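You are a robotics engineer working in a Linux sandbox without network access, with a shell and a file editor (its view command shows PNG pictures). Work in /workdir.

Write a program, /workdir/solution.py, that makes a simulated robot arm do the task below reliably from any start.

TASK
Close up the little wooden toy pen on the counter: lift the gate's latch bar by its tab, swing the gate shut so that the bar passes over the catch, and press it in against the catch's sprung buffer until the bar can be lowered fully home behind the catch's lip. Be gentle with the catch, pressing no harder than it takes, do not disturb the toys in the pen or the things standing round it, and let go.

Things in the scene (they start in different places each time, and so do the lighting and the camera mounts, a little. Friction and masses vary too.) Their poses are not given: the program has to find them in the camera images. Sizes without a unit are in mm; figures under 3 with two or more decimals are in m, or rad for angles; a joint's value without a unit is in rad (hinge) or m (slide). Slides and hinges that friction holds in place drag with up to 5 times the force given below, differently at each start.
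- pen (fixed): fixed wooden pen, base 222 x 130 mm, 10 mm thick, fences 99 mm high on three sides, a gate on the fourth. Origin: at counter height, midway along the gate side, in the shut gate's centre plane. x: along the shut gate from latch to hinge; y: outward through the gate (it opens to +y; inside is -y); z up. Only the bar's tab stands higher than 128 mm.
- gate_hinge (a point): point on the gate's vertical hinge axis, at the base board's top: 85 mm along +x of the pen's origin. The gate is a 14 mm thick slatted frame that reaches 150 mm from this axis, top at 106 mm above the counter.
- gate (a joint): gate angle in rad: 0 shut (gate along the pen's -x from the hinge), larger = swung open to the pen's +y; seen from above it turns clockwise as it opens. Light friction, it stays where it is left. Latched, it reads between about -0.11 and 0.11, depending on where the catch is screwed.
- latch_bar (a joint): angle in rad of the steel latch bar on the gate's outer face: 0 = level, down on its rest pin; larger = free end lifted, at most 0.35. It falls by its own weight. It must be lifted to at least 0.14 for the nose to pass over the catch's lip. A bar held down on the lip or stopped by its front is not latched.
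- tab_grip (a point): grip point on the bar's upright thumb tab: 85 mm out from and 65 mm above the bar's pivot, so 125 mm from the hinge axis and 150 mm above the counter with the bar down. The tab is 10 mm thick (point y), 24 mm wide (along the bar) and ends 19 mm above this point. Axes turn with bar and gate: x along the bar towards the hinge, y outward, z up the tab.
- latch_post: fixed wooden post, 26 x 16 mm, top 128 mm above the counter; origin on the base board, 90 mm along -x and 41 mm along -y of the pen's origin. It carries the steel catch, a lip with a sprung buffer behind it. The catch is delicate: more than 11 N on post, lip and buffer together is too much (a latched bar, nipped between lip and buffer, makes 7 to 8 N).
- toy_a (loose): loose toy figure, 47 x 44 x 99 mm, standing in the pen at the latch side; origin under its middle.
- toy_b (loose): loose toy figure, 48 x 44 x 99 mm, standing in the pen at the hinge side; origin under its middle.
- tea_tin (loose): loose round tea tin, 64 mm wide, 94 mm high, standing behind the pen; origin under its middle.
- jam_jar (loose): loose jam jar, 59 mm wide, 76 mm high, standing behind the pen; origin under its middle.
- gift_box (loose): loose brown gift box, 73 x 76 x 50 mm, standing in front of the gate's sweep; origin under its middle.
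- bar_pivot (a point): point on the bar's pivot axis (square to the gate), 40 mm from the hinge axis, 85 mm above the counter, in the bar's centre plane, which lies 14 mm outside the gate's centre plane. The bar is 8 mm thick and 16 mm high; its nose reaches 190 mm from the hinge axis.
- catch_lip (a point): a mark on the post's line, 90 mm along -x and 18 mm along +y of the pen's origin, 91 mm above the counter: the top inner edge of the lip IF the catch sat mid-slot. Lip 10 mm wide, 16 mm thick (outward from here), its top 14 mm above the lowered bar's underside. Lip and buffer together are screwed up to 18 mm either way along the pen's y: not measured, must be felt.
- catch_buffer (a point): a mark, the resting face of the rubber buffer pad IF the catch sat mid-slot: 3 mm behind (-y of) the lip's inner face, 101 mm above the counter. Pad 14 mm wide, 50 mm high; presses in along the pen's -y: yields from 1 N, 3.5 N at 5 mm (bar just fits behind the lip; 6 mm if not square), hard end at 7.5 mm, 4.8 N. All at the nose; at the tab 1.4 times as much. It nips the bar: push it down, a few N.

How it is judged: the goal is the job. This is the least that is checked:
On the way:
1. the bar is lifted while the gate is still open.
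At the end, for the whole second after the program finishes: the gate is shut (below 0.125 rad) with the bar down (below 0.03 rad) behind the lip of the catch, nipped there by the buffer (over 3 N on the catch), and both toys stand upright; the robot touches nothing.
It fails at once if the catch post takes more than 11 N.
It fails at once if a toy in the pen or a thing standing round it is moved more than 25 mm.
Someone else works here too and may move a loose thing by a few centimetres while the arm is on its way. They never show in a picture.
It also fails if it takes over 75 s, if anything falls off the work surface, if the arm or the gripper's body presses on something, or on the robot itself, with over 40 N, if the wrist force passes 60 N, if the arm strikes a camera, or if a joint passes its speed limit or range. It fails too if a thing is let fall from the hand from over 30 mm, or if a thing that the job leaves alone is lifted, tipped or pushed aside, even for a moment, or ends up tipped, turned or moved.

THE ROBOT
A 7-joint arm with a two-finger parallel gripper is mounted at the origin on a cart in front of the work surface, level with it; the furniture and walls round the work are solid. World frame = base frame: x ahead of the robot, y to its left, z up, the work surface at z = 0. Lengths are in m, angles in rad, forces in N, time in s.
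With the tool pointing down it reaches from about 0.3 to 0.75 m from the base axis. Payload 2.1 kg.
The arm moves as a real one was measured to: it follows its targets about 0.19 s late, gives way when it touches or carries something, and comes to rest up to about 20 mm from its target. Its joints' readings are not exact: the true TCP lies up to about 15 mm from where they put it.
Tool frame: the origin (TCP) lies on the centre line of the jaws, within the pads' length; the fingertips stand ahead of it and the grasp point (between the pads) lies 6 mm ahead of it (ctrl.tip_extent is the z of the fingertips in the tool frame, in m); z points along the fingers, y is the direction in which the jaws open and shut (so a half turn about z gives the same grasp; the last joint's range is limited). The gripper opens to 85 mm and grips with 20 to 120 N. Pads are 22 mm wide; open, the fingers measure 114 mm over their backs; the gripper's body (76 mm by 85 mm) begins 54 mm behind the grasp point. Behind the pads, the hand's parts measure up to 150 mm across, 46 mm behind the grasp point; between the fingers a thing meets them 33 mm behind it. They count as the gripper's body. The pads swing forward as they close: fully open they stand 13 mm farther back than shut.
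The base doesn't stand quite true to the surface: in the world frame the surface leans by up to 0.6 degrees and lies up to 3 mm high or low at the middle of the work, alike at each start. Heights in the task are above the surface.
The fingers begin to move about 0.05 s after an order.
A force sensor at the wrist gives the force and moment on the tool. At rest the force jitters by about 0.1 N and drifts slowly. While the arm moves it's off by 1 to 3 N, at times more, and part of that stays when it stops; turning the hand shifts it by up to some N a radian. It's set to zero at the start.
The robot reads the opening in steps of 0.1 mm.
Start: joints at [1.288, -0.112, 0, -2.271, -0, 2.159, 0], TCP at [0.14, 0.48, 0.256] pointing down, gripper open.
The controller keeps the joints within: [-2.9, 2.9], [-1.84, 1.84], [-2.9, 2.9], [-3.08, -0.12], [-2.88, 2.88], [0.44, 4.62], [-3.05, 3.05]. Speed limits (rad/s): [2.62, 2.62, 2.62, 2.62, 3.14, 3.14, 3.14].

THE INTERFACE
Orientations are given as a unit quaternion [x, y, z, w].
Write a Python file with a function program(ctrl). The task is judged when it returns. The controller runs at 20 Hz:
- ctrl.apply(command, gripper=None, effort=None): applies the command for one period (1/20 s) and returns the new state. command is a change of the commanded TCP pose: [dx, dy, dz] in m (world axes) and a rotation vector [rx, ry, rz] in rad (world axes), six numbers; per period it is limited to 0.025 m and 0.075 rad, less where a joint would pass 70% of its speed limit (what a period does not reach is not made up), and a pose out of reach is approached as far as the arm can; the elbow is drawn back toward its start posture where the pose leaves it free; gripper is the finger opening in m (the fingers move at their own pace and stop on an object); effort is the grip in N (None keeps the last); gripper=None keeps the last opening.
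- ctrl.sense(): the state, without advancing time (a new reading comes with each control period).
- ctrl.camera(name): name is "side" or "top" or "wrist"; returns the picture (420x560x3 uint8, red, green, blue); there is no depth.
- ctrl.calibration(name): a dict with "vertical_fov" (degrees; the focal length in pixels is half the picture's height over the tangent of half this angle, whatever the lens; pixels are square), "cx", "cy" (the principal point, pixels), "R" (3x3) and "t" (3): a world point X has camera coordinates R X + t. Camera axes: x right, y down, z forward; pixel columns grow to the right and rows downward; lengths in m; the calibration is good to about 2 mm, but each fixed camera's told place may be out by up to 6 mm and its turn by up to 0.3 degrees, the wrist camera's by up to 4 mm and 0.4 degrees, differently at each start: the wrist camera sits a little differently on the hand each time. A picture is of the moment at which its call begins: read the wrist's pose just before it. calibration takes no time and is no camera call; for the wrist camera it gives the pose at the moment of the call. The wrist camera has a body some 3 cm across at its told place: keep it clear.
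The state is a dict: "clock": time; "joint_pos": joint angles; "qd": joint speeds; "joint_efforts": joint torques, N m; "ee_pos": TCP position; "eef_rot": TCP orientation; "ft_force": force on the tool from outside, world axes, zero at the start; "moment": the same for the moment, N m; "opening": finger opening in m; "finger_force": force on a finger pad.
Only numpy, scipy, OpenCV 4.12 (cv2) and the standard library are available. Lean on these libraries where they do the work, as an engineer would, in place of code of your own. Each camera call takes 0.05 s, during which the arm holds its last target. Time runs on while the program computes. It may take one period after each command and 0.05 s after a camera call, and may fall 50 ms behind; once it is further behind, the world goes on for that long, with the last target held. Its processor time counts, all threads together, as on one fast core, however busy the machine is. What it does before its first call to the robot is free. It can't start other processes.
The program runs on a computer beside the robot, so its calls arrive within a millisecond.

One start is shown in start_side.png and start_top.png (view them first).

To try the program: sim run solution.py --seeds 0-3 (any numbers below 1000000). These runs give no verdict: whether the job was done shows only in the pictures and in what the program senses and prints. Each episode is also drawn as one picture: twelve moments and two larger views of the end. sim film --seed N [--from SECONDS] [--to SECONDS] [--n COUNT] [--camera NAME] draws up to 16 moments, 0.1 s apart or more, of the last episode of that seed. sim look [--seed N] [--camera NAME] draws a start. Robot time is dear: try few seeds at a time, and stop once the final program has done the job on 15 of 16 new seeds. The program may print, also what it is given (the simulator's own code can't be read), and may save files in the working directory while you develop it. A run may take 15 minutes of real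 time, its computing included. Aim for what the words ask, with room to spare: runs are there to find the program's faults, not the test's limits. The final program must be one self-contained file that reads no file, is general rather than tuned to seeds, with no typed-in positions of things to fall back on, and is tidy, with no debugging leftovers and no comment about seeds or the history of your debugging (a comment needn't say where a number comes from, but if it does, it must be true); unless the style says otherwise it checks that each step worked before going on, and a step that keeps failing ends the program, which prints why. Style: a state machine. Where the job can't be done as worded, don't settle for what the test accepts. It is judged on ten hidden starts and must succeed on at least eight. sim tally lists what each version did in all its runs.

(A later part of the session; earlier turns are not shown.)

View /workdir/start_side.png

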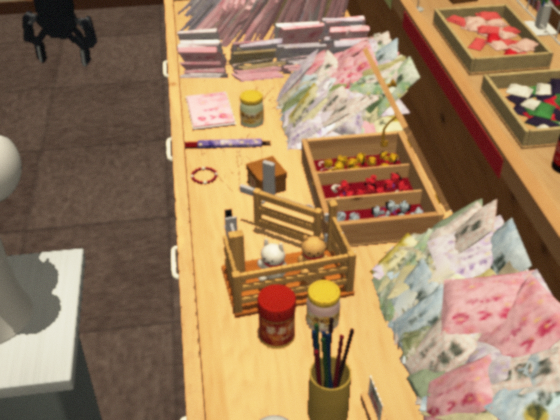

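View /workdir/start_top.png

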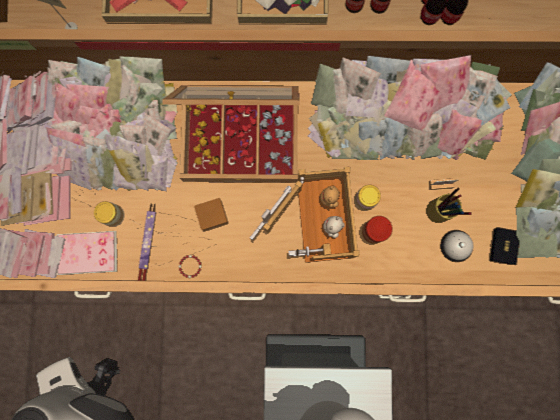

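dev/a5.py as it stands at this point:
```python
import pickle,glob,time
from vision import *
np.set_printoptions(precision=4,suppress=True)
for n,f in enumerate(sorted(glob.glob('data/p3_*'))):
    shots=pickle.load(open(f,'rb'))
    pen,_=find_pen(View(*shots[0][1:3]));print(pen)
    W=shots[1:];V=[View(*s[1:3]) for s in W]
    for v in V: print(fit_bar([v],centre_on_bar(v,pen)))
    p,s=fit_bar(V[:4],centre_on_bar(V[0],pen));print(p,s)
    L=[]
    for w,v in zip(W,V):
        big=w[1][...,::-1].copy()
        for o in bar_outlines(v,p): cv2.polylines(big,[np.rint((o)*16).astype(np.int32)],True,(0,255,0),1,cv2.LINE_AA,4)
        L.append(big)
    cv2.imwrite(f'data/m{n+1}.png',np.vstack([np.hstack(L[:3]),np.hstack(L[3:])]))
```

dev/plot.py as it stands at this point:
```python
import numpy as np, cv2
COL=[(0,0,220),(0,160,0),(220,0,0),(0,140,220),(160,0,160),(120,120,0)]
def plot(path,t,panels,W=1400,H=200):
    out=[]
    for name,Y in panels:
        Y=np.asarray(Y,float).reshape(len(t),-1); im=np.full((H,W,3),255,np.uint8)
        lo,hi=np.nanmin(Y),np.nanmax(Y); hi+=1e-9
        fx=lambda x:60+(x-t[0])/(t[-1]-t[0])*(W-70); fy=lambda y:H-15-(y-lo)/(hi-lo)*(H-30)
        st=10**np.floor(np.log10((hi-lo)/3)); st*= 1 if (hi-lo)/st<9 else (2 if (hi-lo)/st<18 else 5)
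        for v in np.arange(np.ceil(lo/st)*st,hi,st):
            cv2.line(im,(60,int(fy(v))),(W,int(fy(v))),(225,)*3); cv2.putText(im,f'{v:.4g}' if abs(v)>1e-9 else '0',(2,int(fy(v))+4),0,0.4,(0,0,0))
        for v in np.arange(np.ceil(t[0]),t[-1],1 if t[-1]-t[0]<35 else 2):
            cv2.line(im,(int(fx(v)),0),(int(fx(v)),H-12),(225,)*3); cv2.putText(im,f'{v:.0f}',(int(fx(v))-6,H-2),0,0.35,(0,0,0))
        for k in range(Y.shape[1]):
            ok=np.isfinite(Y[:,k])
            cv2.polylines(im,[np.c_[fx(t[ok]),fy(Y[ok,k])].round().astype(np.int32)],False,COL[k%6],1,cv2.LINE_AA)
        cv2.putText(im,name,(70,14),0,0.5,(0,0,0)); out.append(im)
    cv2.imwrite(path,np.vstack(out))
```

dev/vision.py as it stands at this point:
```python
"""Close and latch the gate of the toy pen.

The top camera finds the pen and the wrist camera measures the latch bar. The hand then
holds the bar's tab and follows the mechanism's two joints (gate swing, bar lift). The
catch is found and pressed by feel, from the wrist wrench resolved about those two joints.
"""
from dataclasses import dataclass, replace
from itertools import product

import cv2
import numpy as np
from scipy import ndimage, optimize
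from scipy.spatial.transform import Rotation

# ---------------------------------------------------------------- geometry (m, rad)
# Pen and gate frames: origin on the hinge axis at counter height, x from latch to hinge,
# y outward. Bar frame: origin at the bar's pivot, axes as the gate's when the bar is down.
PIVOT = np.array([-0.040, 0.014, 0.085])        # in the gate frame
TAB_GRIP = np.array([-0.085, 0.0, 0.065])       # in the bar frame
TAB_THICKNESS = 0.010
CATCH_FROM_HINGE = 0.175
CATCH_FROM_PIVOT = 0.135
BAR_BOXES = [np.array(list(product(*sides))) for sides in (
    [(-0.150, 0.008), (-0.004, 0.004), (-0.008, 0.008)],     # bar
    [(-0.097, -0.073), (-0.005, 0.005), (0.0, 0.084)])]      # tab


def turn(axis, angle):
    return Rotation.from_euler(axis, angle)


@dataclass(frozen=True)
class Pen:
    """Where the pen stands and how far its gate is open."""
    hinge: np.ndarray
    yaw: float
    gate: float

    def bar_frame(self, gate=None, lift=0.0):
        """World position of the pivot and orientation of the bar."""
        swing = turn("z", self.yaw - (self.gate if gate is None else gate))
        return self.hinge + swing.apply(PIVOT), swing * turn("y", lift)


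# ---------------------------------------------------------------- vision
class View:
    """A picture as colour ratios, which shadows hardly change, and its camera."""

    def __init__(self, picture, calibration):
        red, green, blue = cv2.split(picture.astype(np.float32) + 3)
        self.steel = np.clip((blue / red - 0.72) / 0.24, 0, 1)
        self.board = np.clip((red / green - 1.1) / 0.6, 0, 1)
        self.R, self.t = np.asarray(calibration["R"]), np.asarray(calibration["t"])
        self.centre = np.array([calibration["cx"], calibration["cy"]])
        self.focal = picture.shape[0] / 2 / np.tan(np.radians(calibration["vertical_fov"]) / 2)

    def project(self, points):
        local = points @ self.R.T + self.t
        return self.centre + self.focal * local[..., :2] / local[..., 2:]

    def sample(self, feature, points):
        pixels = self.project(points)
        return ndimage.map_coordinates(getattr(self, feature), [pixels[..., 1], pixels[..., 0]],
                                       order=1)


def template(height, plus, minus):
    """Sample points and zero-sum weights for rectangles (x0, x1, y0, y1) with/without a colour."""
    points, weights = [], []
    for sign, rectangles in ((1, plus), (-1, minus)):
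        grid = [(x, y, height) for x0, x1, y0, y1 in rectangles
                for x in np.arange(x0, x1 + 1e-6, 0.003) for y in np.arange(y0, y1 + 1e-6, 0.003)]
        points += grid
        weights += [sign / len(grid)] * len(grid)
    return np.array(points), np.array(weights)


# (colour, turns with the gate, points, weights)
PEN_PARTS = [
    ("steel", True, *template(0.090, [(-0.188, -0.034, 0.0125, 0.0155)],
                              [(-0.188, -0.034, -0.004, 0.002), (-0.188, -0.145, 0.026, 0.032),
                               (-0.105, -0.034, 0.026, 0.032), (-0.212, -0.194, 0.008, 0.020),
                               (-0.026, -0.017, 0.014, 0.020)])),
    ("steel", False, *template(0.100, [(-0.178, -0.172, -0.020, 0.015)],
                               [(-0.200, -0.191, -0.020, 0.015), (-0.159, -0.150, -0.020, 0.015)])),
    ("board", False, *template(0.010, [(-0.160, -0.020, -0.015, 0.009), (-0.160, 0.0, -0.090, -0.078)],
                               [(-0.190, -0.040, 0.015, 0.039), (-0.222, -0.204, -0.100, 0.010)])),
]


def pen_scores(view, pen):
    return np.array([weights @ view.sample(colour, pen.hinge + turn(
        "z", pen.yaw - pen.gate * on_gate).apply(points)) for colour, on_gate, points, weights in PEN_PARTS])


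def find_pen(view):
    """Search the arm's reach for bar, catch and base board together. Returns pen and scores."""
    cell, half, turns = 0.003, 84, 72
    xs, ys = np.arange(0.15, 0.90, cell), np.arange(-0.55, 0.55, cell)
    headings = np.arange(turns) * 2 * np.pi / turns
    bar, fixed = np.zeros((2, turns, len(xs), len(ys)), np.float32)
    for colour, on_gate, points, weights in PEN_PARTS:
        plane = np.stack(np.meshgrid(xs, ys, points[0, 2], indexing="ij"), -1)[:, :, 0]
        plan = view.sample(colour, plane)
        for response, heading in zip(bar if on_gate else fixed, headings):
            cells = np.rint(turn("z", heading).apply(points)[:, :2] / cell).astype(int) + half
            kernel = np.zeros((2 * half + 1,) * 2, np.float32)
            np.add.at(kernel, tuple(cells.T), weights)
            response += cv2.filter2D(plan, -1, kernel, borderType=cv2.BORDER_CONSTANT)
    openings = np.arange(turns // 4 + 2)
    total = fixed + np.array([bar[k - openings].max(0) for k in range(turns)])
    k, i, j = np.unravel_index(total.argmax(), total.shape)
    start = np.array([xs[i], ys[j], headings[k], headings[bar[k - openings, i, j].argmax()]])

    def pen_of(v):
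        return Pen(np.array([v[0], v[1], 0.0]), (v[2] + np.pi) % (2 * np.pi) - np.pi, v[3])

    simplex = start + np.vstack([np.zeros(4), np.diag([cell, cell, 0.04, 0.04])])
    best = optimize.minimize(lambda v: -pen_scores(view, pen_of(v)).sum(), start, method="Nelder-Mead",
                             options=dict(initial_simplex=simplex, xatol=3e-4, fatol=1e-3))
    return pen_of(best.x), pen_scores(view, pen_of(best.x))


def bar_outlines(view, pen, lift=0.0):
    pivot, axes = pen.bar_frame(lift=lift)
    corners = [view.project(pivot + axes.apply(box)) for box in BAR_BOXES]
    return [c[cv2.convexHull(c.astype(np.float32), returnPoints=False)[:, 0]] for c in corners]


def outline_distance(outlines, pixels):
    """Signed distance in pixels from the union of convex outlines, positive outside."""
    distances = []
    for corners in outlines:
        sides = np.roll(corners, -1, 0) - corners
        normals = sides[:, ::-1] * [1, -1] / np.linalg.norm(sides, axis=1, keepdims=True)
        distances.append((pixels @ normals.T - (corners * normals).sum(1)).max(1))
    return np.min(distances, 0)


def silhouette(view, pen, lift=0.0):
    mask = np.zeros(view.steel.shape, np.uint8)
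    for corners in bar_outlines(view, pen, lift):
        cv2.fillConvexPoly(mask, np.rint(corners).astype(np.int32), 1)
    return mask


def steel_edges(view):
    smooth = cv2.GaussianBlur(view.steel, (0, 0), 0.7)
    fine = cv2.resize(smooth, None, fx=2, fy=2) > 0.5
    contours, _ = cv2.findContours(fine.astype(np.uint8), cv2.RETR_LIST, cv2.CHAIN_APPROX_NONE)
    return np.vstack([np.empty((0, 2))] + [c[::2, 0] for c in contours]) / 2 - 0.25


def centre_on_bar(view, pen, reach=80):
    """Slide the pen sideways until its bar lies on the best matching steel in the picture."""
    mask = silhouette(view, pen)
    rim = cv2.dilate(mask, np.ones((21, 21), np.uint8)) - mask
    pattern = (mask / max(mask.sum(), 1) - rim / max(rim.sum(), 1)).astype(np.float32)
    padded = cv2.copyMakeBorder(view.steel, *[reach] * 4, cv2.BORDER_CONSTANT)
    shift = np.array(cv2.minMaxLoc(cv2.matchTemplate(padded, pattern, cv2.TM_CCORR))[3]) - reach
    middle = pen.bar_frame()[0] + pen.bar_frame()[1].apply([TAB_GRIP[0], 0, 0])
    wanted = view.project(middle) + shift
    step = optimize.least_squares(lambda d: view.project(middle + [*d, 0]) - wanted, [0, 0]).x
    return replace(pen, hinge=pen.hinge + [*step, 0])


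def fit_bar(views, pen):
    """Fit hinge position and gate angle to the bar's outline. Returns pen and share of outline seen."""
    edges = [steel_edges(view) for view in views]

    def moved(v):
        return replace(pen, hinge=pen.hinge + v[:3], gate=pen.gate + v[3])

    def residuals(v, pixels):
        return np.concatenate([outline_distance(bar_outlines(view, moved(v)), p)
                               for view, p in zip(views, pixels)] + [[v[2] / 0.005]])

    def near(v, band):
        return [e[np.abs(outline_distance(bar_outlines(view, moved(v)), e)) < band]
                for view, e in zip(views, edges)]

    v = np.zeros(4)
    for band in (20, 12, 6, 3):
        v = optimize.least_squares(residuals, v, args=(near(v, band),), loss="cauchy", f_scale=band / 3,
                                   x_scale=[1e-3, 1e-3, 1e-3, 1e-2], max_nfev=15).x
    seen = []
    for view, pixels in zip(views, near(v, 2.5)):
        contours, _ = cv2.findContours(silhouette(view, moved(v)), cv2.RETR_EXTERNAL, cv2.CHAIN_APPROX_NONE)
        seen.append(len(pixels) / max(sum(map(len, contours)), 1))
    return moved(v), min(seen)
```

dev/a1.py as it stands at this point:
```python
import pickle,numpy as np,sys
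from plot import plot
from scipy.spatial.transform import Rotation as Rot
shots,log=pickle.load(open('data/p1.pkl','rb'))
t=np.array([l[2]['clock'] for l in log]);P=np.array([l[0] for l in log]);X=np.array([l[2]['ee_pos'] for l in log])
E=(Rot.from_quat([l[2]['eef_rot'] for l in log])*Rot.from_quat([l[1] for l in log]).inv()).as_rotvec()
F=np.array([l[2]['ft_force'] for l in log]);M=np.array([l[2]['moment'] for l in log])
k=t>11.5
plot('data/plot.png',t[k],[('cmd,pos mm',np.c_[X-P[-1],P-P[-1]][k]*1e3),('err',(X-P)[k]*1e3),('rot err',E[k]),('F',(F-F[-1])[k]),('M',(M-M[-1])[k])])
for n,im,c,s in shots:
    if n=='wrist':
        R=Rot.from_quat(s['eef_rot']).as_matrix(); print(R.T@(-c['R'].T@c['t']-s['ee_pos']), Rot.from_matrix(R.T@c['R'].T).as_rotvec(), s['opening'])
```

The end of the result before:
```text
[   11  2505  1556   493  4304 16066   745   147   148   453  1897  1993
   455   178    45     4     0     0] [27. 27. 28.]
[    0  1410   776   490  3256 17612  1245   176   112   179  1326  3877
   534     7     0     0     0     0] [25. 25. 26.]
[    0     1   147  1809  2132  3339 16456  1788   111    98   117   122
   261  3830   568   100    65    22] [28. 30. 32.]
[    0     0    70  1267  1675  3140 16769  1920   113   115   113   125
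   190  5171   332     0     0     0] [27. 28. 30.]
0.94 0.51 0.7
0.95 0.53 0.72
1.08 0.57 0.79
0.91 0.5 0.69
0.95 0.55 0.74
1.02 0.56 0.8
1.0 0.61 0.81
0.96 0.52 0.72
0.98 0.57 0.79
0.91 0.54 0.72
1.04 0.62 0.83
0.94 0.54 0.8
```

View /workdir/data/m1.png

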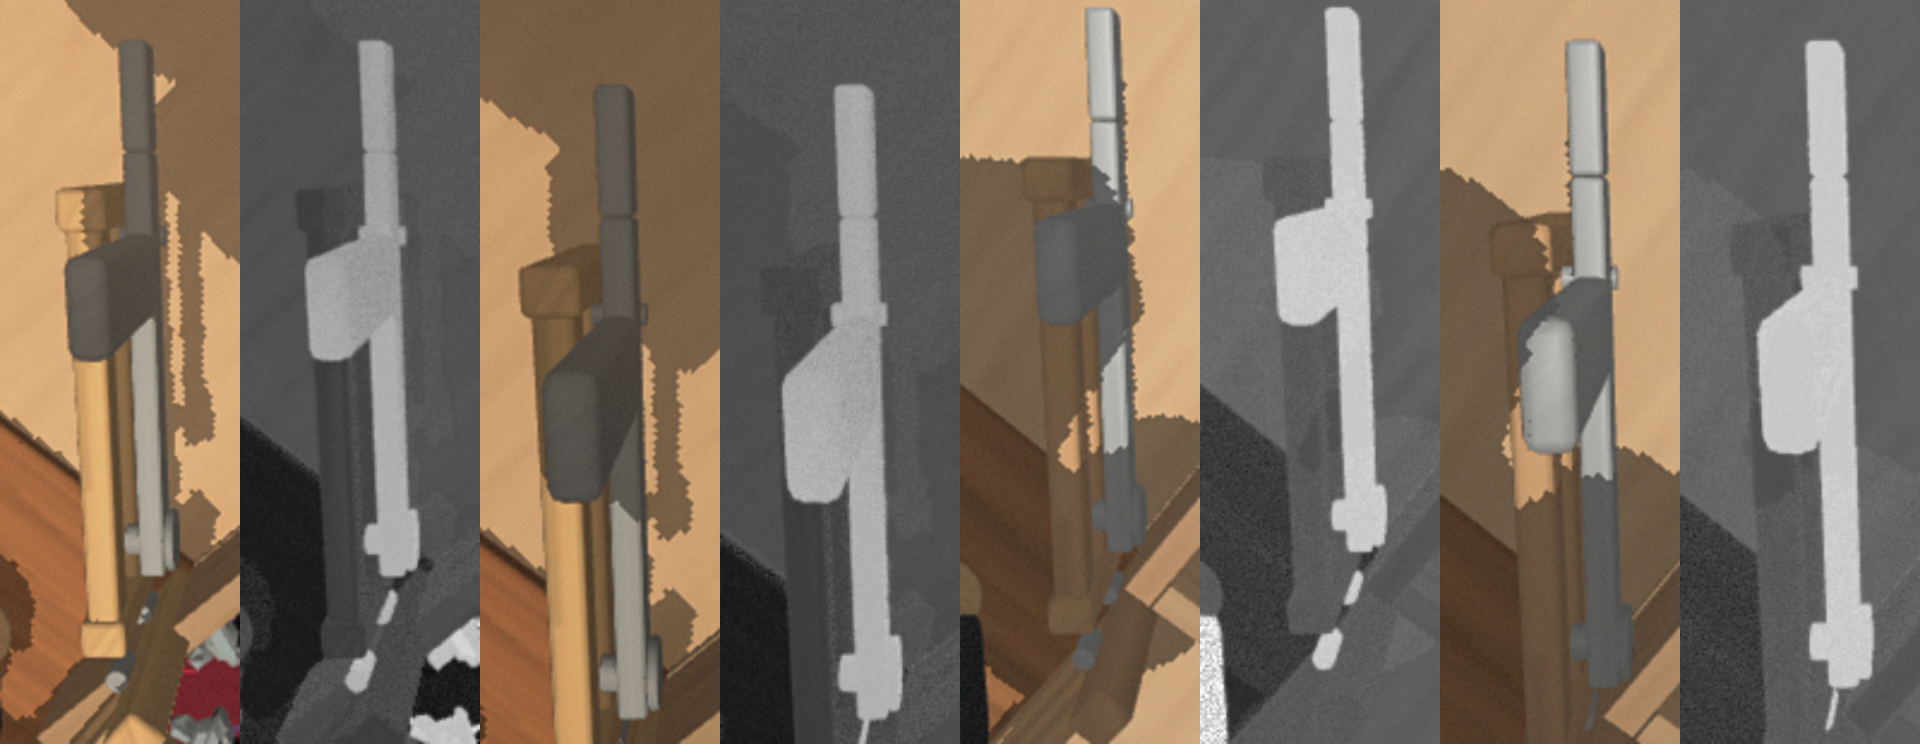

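```bash
cd /workdir; python3 - <<'E'
s=open('dev/vision.py').read()
s=s.replace("""        self.steel = np.clip((blue / red - 0.72) / 0.24, 0, 1)
""","""        wood = np.median((blue / red)[(red > 1.3 * blue) & (green > 1.1 * blue)])
        self.steel = np.clip((blue / red / wood - 1.12) / 0.32, 0, 1)
""")
a=s.index("BAR_BOXES =");b=s.index("def turn")
s=s[:a]+'''

def block(x, y, z, bevel):
    """Corners of a box whose edges are bevelled."""
    corners = np.array(list(product(x, y, z)))
    inward = np.sign(corners.mean(0) - corners) * bevel
    return np.vstack([corners + inward * (1 - axis) for axis in np.eye(3)])


BAR_BLOCKS = [block((-0.150, 0.008), (-0.004, 0.004), (-0.008, 0.008), 0.001),     # bar
              block((-0.097, -0.073), (-0.005, 0.005), (0.0, 0.084), 0.002),       # tab
              block((-0.008, 0.008), (0.0, 0.007), (-0.008, 0.008), 0.002)]        # pivot's head


'''+s[b:]
s=s.replace("for box in BAR_BOXES","for box in BAR_BLOCKS")
open('dev/vision.py','w').write(s)
E
python3 dev/a5.py
cat > dev/a7.py <<'E'
import pickle,glob,time,vision
from vision import *
np.set_printoptions(precision=4,suppress=True)
for n,f in enumerate(sorted(glob.glob('data/p3_*'))):
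    shots=pickle.load(open(f,'rb'))
    pen,_=find_pen(View(*shots[0][1:3]))
    V=[View(*s[1:3]) for s in shots[1:6]]
    p,s=fit_bar(V,centre_on_bar(V[0],pen))
    E=[steel_edges(v) for v in V];E=[e[abs(outline_distance(bar_outlines(v,p),e))<5] for e,v in zip(E,V)]
    old=list(vision.BAR_BLOCKS)
    def res(x):
        vision.BAR_BLOCKS[0]=block((-0.150, 0.008+x[4]), (-0.004, 0.004), (-0.008, 0.008), 0.001)
        vision.BAR_BLOCKS[1]=block((-0.097+x[5], -0.073+x[6]), (-0.005, 0.005), (0.0, 0.084+x[7]), 0.002)
        q=replace(p,hinge=p.hinge+x[:3],gate=p.gate+x[3])
        return np.concatenate([outline_distance(bar_outlines(v,q),e)-x[8]*1e3 for e,v in zip(E,V)])
    r=optimize.least_squares(res,np.zeros(9),loss='cauchy',x_scale=1e-3);print(p.hinge,r.x*1e3,np.median(abs(r.fun)))
    vision.BAR_BLOCKS[:]=old
E
python3 dev/a7.py
```

```text
Pen(hinge=array([0.6049, 0.1415, 0.    ]), yaw=np.float64(0.15216857990823351), gate=np.float64(0.8660439083023963))
(Pen(hinge=array([ 0.6174,  0.1232, -0.0036]), yaw=np.float64(0.15216857990823351), gate=np.float64(0.8528303095109429)), 0.9451219512195121)
(Pen(hinge=array([0.6187, 0.1245, 0.0059]), yaw=np.float64(0.15216857990823351), gate=np.float64(0.8490766663538765)), 0.9457700650759219)
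(Pen(hinge=array([0.6181, 0.1271, 0.0071]), yaw=np.float64(0.15216857990823351), gate=np.float64(0.8457476783860478)), 0.9362101313320825)
(Pen(hinge=array([0.6176, 0.1264, 0.0038]), yaw=np.float64(0.15216857990823351), gate=np.float64(0.849073273677548)), 0.8992932862190812)
(Pen(hinge=array([0.6185, 0.1282, 0.0085]), yaw=np.float64(0.15216857990823351), gate=np.float64(0.8442969932263029)), 0.9391143911439115)
(Pen(hinge=array([ 0.6237,  0.1325, -0.0068]), yaw=np.float64(0.15216857990823351), gate=np.float64(0.8394448297630247)), 0.9377510040160643)
Pen(hinge=array([0.6175, 0.1262, 0.0066]), yaw=np.float64(0.15216857990823351), gate=np.float64(0.8512840224441085)) 0.89198606271777
Pen(hinge=array([0.6187, 0.0679, 0.    ]), yaw=np.float64(-0.030389038268462176), gate=np.float64(0.8802270017374522))
(Pen(hinge=array([ 0.6246,  0.0577, -0.001 ]), yaw=np.float64(-0.030389038268462176), gate=np.float64(0.8594222494763359)), 0.946)
(Pen(hinge=array([0.6263, 0.0579, 0.0066]), yaw=np.float64(-0.030389038268462176), gate=np.float64(0.8554042167115278)), 0.9635974304068522)
(Pen(hinge=array([0.6262, 0.0607, 0.0058]), yaw=np.float64(-0.030389038268462176), gate=np.float64(0.8519229671985269)), 0.9461966604823747)
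(Pen(hinge=array([0.6249, 0.0606, 0.0001]), yaw=np.float64(-0.030389038268462176), gate=np.float64(0.8536416302638785)), 0.9486725663716814)
(Pen(hinge=array([0.6268, 0.0616, 0.0079]), yaw=np.float64(-0.030389038268462176), gate=np.float64(0.8508928679328236)), 0.9341864716636198)
(Pen(hinge=array([ 0.6288,  0.0671, -0.0065]), yaw=np.float64(-0.030389038268462176), gate=np.float64(0.8465775693585563)), 0.9343936381709742)
Pen(hinge=array([0.6257, 0.0602, 0.0086]), yaw=np.float64(-0.030389038268462176), gate=np.float64(0.8552024654079203)) 0.8940170940170941
[0.6179 0.1267 0.0096] [-0.1648  0.2797  0.6211 -0.9494  2.8837 -1.0059 -0.9079 -1.632  -0.5213] 0.9459813041409793
[0.6258 0.0604 0.0103] [ 0.0663  0.2746  0.3524 -1.6693  1.8717 -0.5546 -0.3642 -2.153  -0.4966] 0.9933361856576828
```

```bash
cd /workdir; sed -i 's/block((-0.150, 0.008), (-0.004/block((-0.150, 0.010), (-0.004/' dev/vision.py
cat > dev/motion.py <<'E'


# ---------------------------------------------------------------- arm
class StepFailed(Exception):
    pass


def clip_norm(vector, limit):
    return vector * min(1.0, limit / max(np.linalg.norm(vector), 1e-12))


class Arm:
    """Keeps track of the commanded pose and trims it until the hand is where it should be."""

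    def __init__(self, ctrl):
        self.ctrl = ctrl
        self.read(ctrl.sense())
        self.target_pos, self.target_rot = self.pos, self.rot

    def read(self, state):
        self.state = state
        self.clock = state["clock"]
        self.pos, self.rot = np.array(state["ee_pos"]), Rotation.from_quat(state["eef_rot"])
        self.wrench = np.r_[state["ft_force"], state["moment"]]

    def step(self, twist=np.zeros(6), **fingers):
        shift, spin = clip_norm(twist[:3], 0.02), clip_norm(twist[3:], 0.06)
        self.target_pos = self.target_pos + shift
        self.target_rot = Rotation.from_rotvec(spin) * self.target_rot
        self.read(self.ctrl.apply(np.r_[shift, spin], **fingers))

    def wait(self, seconds, **fingers):
        """Holds still and returns the mean wrench."""
        wrenches = []
        for _ in range(round(seconds / DT)):
            self.step(**fingers)
            wrenches.append(self.wrench)
        return np.mean(wrenches, 0)

    def error(self, pos, rot):
        return np.r_[pos - self.pos, (rot * self.rot.inv()).as_rotvec()]

    def move(self, pos, rot, speed=0.25, tolerance=0.004, guard=None, **fingers):
        """Straight move. With a guard, fails as soon as the force changes by that much."""
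        start_pos, start_rot, start_force = self.pos, self.rot, self.wrench[:3]
        way = self.error(pos, rot)
        duration = max(0.5, 1.5 * np.linalg.norm(way[:3]) / speed, 1.5 * np.linalg.norm(way[3:]) / TURN_SPEED)

        def share(time):
            u = np.clip(time / duration, 0, 1)
            return u * u * (3 - 2 * u)

        for time in np.arange(0, duration + 2.0, DT):
            due = share(time - LAG) * way
            error = self.error(start_pos + due[:3], Rotation.from_rotvec(due[3:]) * start_rot)
            if time > duration + LAG and np.linalg.norm(error * [1, 1, 1, 0.2, 0.2, 0.2]) < tolerance:
                return
            self.step((share(time + DT) - share(time)) * way + TRIM_GAIN * DT * error, **fingers)
            if guard and np.linalg.norm(self.wrench[:3] - start_force) > guard:
                raise StepFailed("the hand met something on its way")
        if np.linalg.norm(pos - self.pos) > 0.003 + tolerance:
            raise StepFailed("the arm did not reach its target")

    def look(self, camera):
        calibration = self.ctrl.calibration(camera)
        return View(self.ctrl.camera(camera), calibration)


class Hold:
    """The hand on the tab: drives the gate and bar joints and yields in all other directions."""

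    def __init__(self, arm, pen, zero):
        self.arm, self.zero = arm, zero
        pivot, axes = pen.bar_frame()
        sideways = axes.inv().apply(arm.pos - pivot)[1]      # the jaws have centred the tab
        self.pen = replace(pen, hinge=pen.hinge + axes.apply([0, sideways, 0]))
        self.grip = axes.inv().apply(arm.pos - self.pen.bar_frame()[0])
        self.grip_rot = axes.inv() * arm.rot
        self.gate, self.lift = pen.gate, 0.0
        self.sense()

    def sense(self):
        arm, pen = self.arm, self.pen
        axes = arm.rot * self.grip_rot.inv()
        self.lift = -np.arcsin(axes.apply([1, 0, 0])[2])
        in_gate = PIVOT + turn("y", self.lift).apply(self.grip)
        in_pen = turn("z", -pen.yaw).apply(arm.pos - pen.hinge)
        self.gate = np.angle(complex(*in_gate[:2]) / complex(*in_pen[:2]))
        pivot, axes = pen.bar_frame(self.gate)
        joints = ((np.array([0, 0, -1.0]), pen.hinge), (axes.apply([0, 1, 0]), pivot))
        self.jacobian = np.array([np.r_[np.cross(axis, arm.pos - point), axis] for axis, point in joints]).T
        # Forces at the catch that would explain the wrench: outward and upward.
        self.outward, self.upward = (arm.wrench - self.zero) @ self.jacobian / [CATCH_FROM_HINGE, CATCH_FROM_PIVOT]

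    def drive(self, gate_rate, lift_rate):
        J = self.jacobian
        give = GIVE * (self.arm.wrench - self.zero)
        give -= J @ np.linalg.solve(J.T / GIVE @ J, J.T / GIVE @ give)
        self.arm.step((J @ [gate_rate, lift_rate] + give) * DT)
        self.sense()
        if abs(self.arm.state["opening"] - TAB_THICKNESS) > 0.004:
            raise StepFailed("the tab slipped out of the fingers")
E
cat > dev/consts.py <<'E'
DT = 0.05
LAG = 0.19
TURN_SPEED = 0.9
TRIM_GAIN = 2.0
GIVE = np.array([0.002] * 3 + [0.04] * 3)
E
cat > dev/tail4.py <<'E'

import pickle
def program(ctrl):
    np.set_printoptions(precision=4,suppress=True)
    arm=Arm(ctrl);log=[];pics=[]
    pen,_=find_pen(arm.look('top'))
    def above(pen,off):
        piv,ax=pen.bar_frame();return piv+ax.apply(TAB_GRIP+off),ax*turn('x',np.pi)
    arm.move(*above(pen,[0.04,0.04,0.13]));arm.wait(0.2);V=[arm.look('wrist')]
    pen,s=fit_bar(V,centre_on_bar(V[0],pen));print(arm.clock,pen,s)
    arm.move(*above(pen,[0.01,0.0,0.06]));arm.wait(0.2);V+=[arm.look('wrist')]
    pen,s=fit_bar(V,pen);print(arm.clock,pen,s, fit_bar(V[1:],pen))
    arm.move(*above(pen,[0,0,0.008]),speed=0.06,tolerance=0.0015,guard=6,gripper=0.04);print(arm.clock,arm.error(*above(pen,[0,0,0.008])))
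    zero=arm.wait(0.3);pics.append(ctrl.camera('wrist'))
    for w in np.linspace(0.04,0.0,20): arm.step(gripper=w,effort=50)
    print(arm.wait(0.4)-zero,arm.state['opening'],arm.state['finger_force'],arm.error(*above(pen,[0,0,0.008])));pics.append(ctrl.camera('wrist'))
    h=Hold(arm,pen,zero)
    def dr(a,b):
        h.drive(a,b);log.append(dict(t=arm.clock,gate=h.gate,lift=h.lift,out=h.outward,up=h.upward,w=arm.wrench-zero,pos=arm.pos,q=arm.rot.as_quat(),cp=arm.target_pos,J=h.jacobian,op=arm.state['opening']))
    g0=h.gate
    for i in range(50): dr(np.clip(2*(g0-h.gate),-.1,.1),np.clip(2*(0.22-h.lift),-.15,.15))
    pics.append(ctrl.camera('wrist'))
    v=0
    while h.gate>0.26 and len(log)<200:
        v=min(v+0.03,0.3,0.06+1.5*max(h.gate-0.3,0)); dr(-v,2*(0.22-h.lift))
    for i in range(160):
        dr(-0.05,2*(0.22-h.lift));base=np.median([l['out'] for l in log[-35:-12]])
        if i>12 and np.mean([l['out'] for l in log[-3:]])-base>1.3: break
    ub=np.median([l['up'] for l in log[-35:-12]]);print('touch',arm.clock,h.gate,base,ub)
    for i in range(90): dr(np.clip(-0.03*(5.8-h.outward+base),-.025,.025),2*(0.22-h.lift))
    pics.append(ctrl.camera('wrist'))
    for i in range(30): dr(np.clip(-0.03*(4.4-h.outward+base),-.025,.025),2*(0.22-h.lift))
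    for i in range(130): dr(np.clip(-0.03*(4.4-h.outward+base),-.025,.025),np.clip(-0.04*(4.5-h.upward+ub),-.06,.06))
    pics.append(ctrl.camera('wrist'))
    for i in range(40): dr(np.clip(-0.03*(1.0-h.outward+base),-.025,.025),np.clip(-0.04*(2-h.upward+ub),-.06,.06))
    arm.wait(0.8,gripper=0.04)
    pen2=replace(h.pen,gate=h.gate)
    arm.move(*above(pen2,[0,0,0.07]),speed=0.08);pics.append(ctrl.camera('wrist'))
    pickle.dump((log,h.pen,h.grip,base,ub),open('/workdir/data/p4.pkl','wb'))
    cv2.imwrite('/workdir/data/m1.png',np.vstack([np.hstack(pics[:3]),np.hstack(pics[3:])])[...,::-1])
E
cat dev/vision.py dev/consts.py dev/motion.py dev/tail4.py > dev/p4.py; sim run dev/p4.py --seeds 0
cat > dev/a8.py <<'E'
import pickle,sys
from p4 import *
from plot import plot
import builtins
class U(pickle.Unpickler):
    def find_class(s,m,n): return Pen if n=='Pen' else super().find_class(m,n)
log,pen,grip,base,ub=U(open('data/p4.pkl','rb')).load()
A=lambda k:np.array([l[k] for l in log]);t=A('t')
d=A('pos')-pen.hinge;r=np.sqrt(np.hypot(d[:,0],d[:,1])**2-0.014**2)-0.04;z=d[:,2]-0.085
lp=np.arctan2(z,r)-np.arctan2(grip[2],-grip[0])
plot('data/plot.png',t,[('gate mm',np.clip(A('gate'),-1,A('gate').min()+0.12)*175),('lift rot,pos',np.c_[A('lift'),lp]),('out,up',np.c_[A('out')-base,A('up')-ub]),('F',A('w')[:,:3]),('M',A('w')[:,3:]),('radial mm, cmd-pos',np.c_[np.hypot(r,z)-np.hypot(grip[0],grip[2]),A('cp')-A('pos')]*1e3)])
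E
python3 dev/a8.py
```

```text
seed 0: ran (42.7 s, 1.0 s of it while the program computed)
  peaks (forces smoothed over 0.04 s; joint_speed as a share of its limit): {'wrist_N': 5.58, 'joint_speed': 0.27}
  printed:
    5.0667 Pen(hinge=array([ 0.6247,  0.0578, -0.0006]), yaw=np.float64(-0.030389038268462176), gate=np.float64(0.8589056718556758)) 0.9484126984126984
    7.8667 Pen(hinge=array([0.6253, 0.0616, 0.0119]), yaw=np.float64(-0.030389038268462176), gate=np.float64(0.8539082176778474)) 0.8990066225165563 (Pen(hinge=array([0.6263, 0.062 , 0.0066]), yaw=np.float64(-0.030389038268462176), gate=np.float64(0.8482414670452306)), 0.9523809523809523)
    10.7 [-0.001  -0.0003  0.0009 -0.     -0.0002  0.0001]
    [-0.2135 -0.0094 -0.3815  0.1435 -0.1055 -0.0014] 0.009135 52.71074116230011 [-0.0003 -0.0002  0.0001 -0.0016  0.002   0.0004]
    touch 24.6 -0.027643484617120663 1.087294903613708 -1.1062046520189706
seed 0 drawn, picture: /workdir/pics/film_17_0.png
1 run
```

View /workdir/data/plot.png

View /workdir/data/m1.png

View /workdir/pics/film_17_0.png

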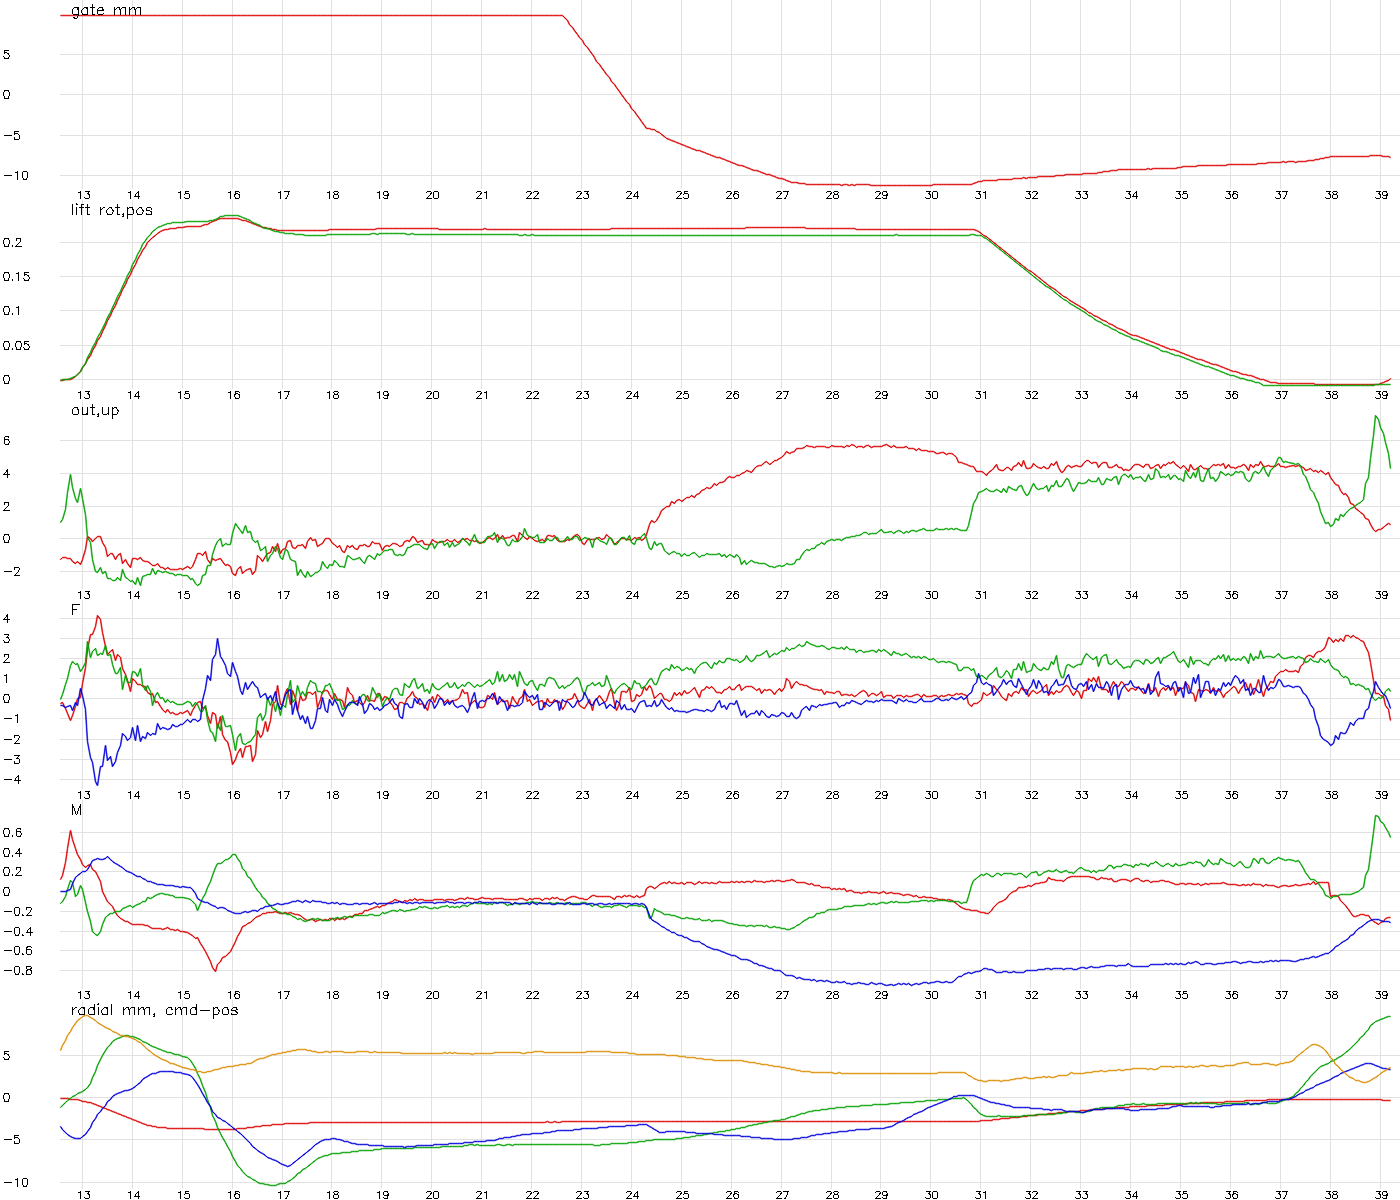

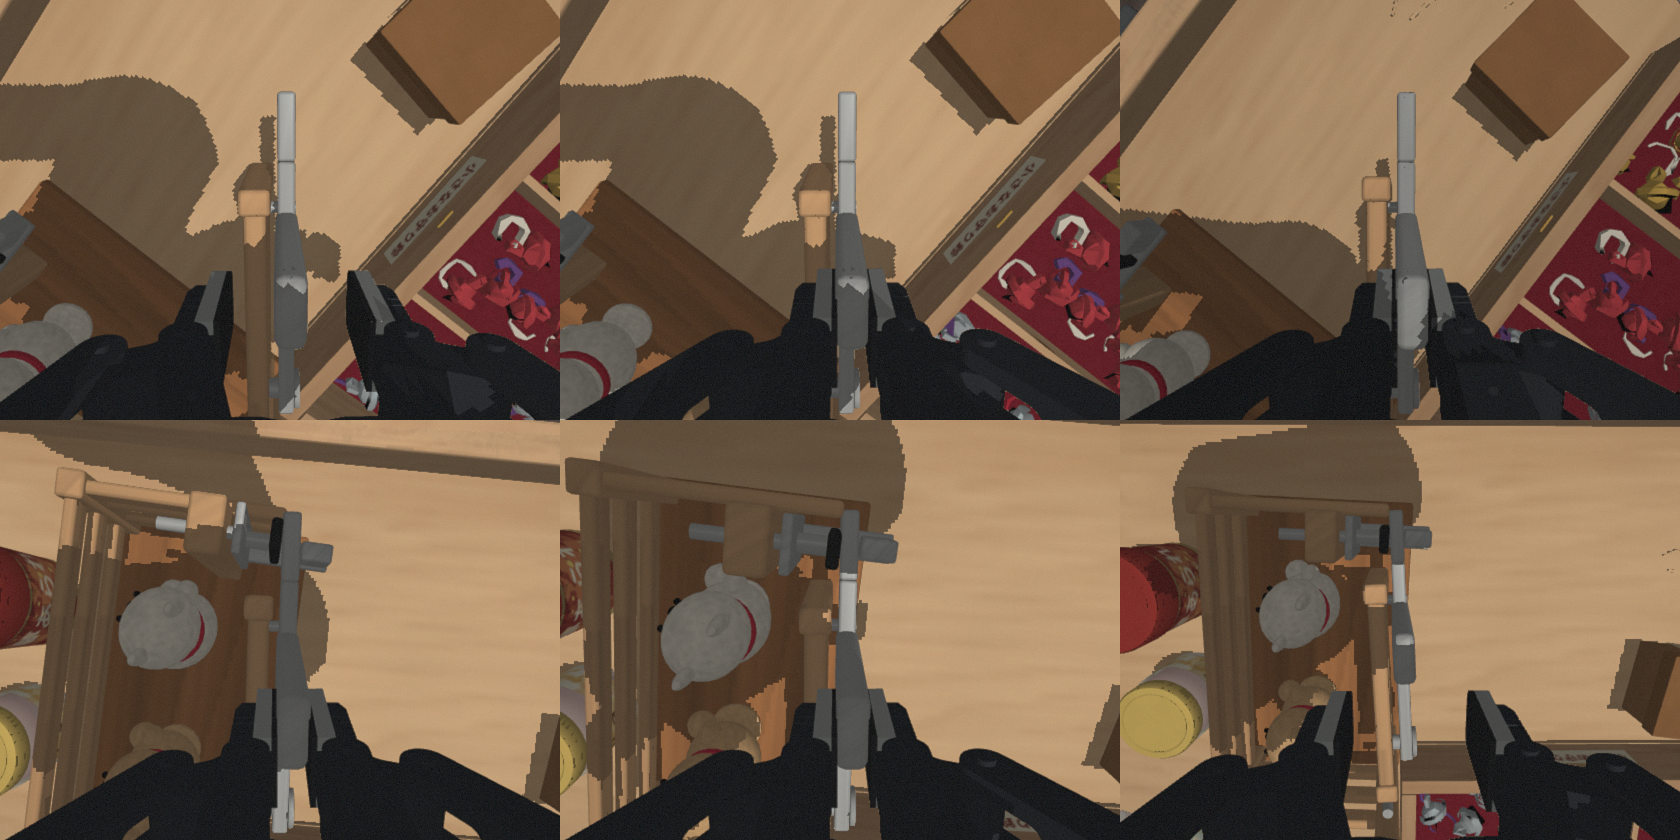

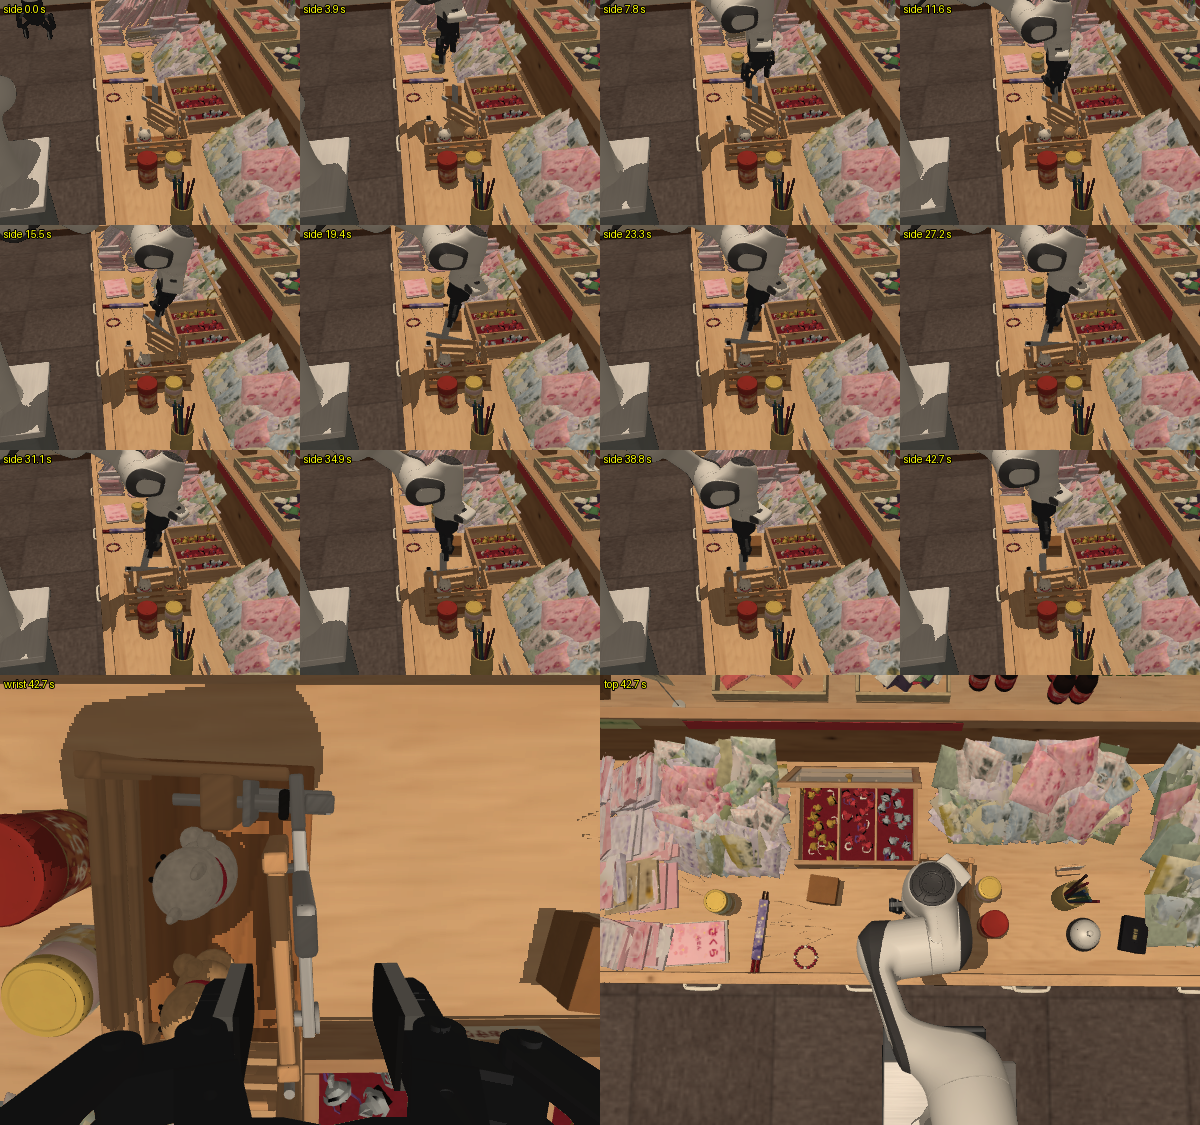

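```bash
cd /workdir; cat >> dev/a8.py <<'E'
np.set_printoptions(precision=4,suppress=True)
W=A('w');J=A('J');Z=Rotation.from_quat(A('q')).apply([0,0,1]);k=(t>13.3)&(t<24)
for d in (0,.05,.1,.12,.14,.16,.18,.2,.25):
    w=W.copy();w[:,3:]+=np.cross(-d*Z,W[:,:3]);tau=np.einsum('ni,nij->nj',w,J)/[.175,.135]
    print(d,tau[k].std(0),tau[k].mean(0))
    if d==float(sys.argv[1]): T=tau;WW=w
T-=T[(t>23)&(t<24)].mean(0)
plot('data/plot.png',t,[('gate mm',np.clip(A('gate'),-1,A('gate').min()+0.12)*175),('lift rot,pos',np.c_[A('lift'),lp]),('out,up',T),('F',A('w')[:,:3]),('M',WW[:,3:])])
for i in np.where((t>24)&(t<28))[0][::3]: print(round(A('gate')[i]*175,2),T[i])
print(grip)
im=cv2.imread('data/m1.png')[:420,:560,::-1]
sh=pickle.load(open('data/p1.pkl','rb'))[0][2];c,s=sh[2],sh[3];Rh=Rotation.from_quat(s['eef_rot']).as_matrix()
c=dict(c);c['t']=c['R']@s['ee_pos']+c['t'];c['R']=c['R']@Rh@turn('x',np.pi).as_matrix()
v=View(im,c);p0=Pen(-(PIVOT+TAB_GRIP+[0,0,.008]),0,0);p,sc=fit_bar([v],p0);print(p.hinge-p0.hinge,p.gate,sc)
E
python3 dev/a8.py 0.16
```

View /workdir/data/plot.png

```text
0 [0.6684 0.9467] [ 0.5507 -1.949 ]
0.05 [0.6187 0.9029] [ 0.5426 -1.9762]
0.1 [0.5734 0.8842] [ 0.5346 -2.0033]
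0.12 [0.5568 0.8841] [ 0.5314 -2.0141]
0.14 [0.5412 0.8884] [ 0.5282 -2.025 ]
0.16 [0.5266 0.8969] [ 0.525  -2.0358]
0.18 [0.5132 0.9095] [ 0.5218 -2.0467]
0.2 [0.5011 0.926 ] [ 0.5186 -2.0576]
0.25 [0.4768 0.9833] [ 0.5105 -2.0847]
-2.01 [ 0.0691 -0.2076]
-3.25 [-0.0175  0.4788]
-4.14 [0.8517 0.2898]
-4.4 [ 1.1361 -0.1523]
-5.09 [ 1.73   -0.5974]
-5.6 [ 2.1082 -0.6817]
-5.96 [ 2.2497 -0.3273]
-6.3 [ 2.3681 -0.4643]
-6.64 [2.4643 0.0238]
-6.99 [ 2.7973 -0.3273]
-7.29 [ 2.965  -0.1233]
-7.63 [ 3.1121 -0.4578]
-7.95 [ 3.3594 -0.2168]
-8.28 [ 3.5561 -0.3492]
-8.61 [ 3.7284 -0.0871]
-8.92 [ 3.9257 -0.4791]
-9.22 [ 4.0679 -0.5911]
-9.52 [ 4.2359 -0.9187]
-9.81 [ 4.3545 -0.7963]
-10.12 [ 4.5417 -0.9104]
-10.38 [ 4.8618 -0.5981]
-10.7 [ 4.99  -0.653]
-10.86 [ 5.1616 -0.0754]
-10.95 [5.3585 0.4096]
-11.01 [5.2721 0.2206]
-11.01 [5.3061 0.5389]
-11.03 [5.2995 0.5122]
[-0.0849 -0.      0.0729]
[-0.0012  0.0012 -0.0068] -0.0053988578756053425 0.9206586826347305
```

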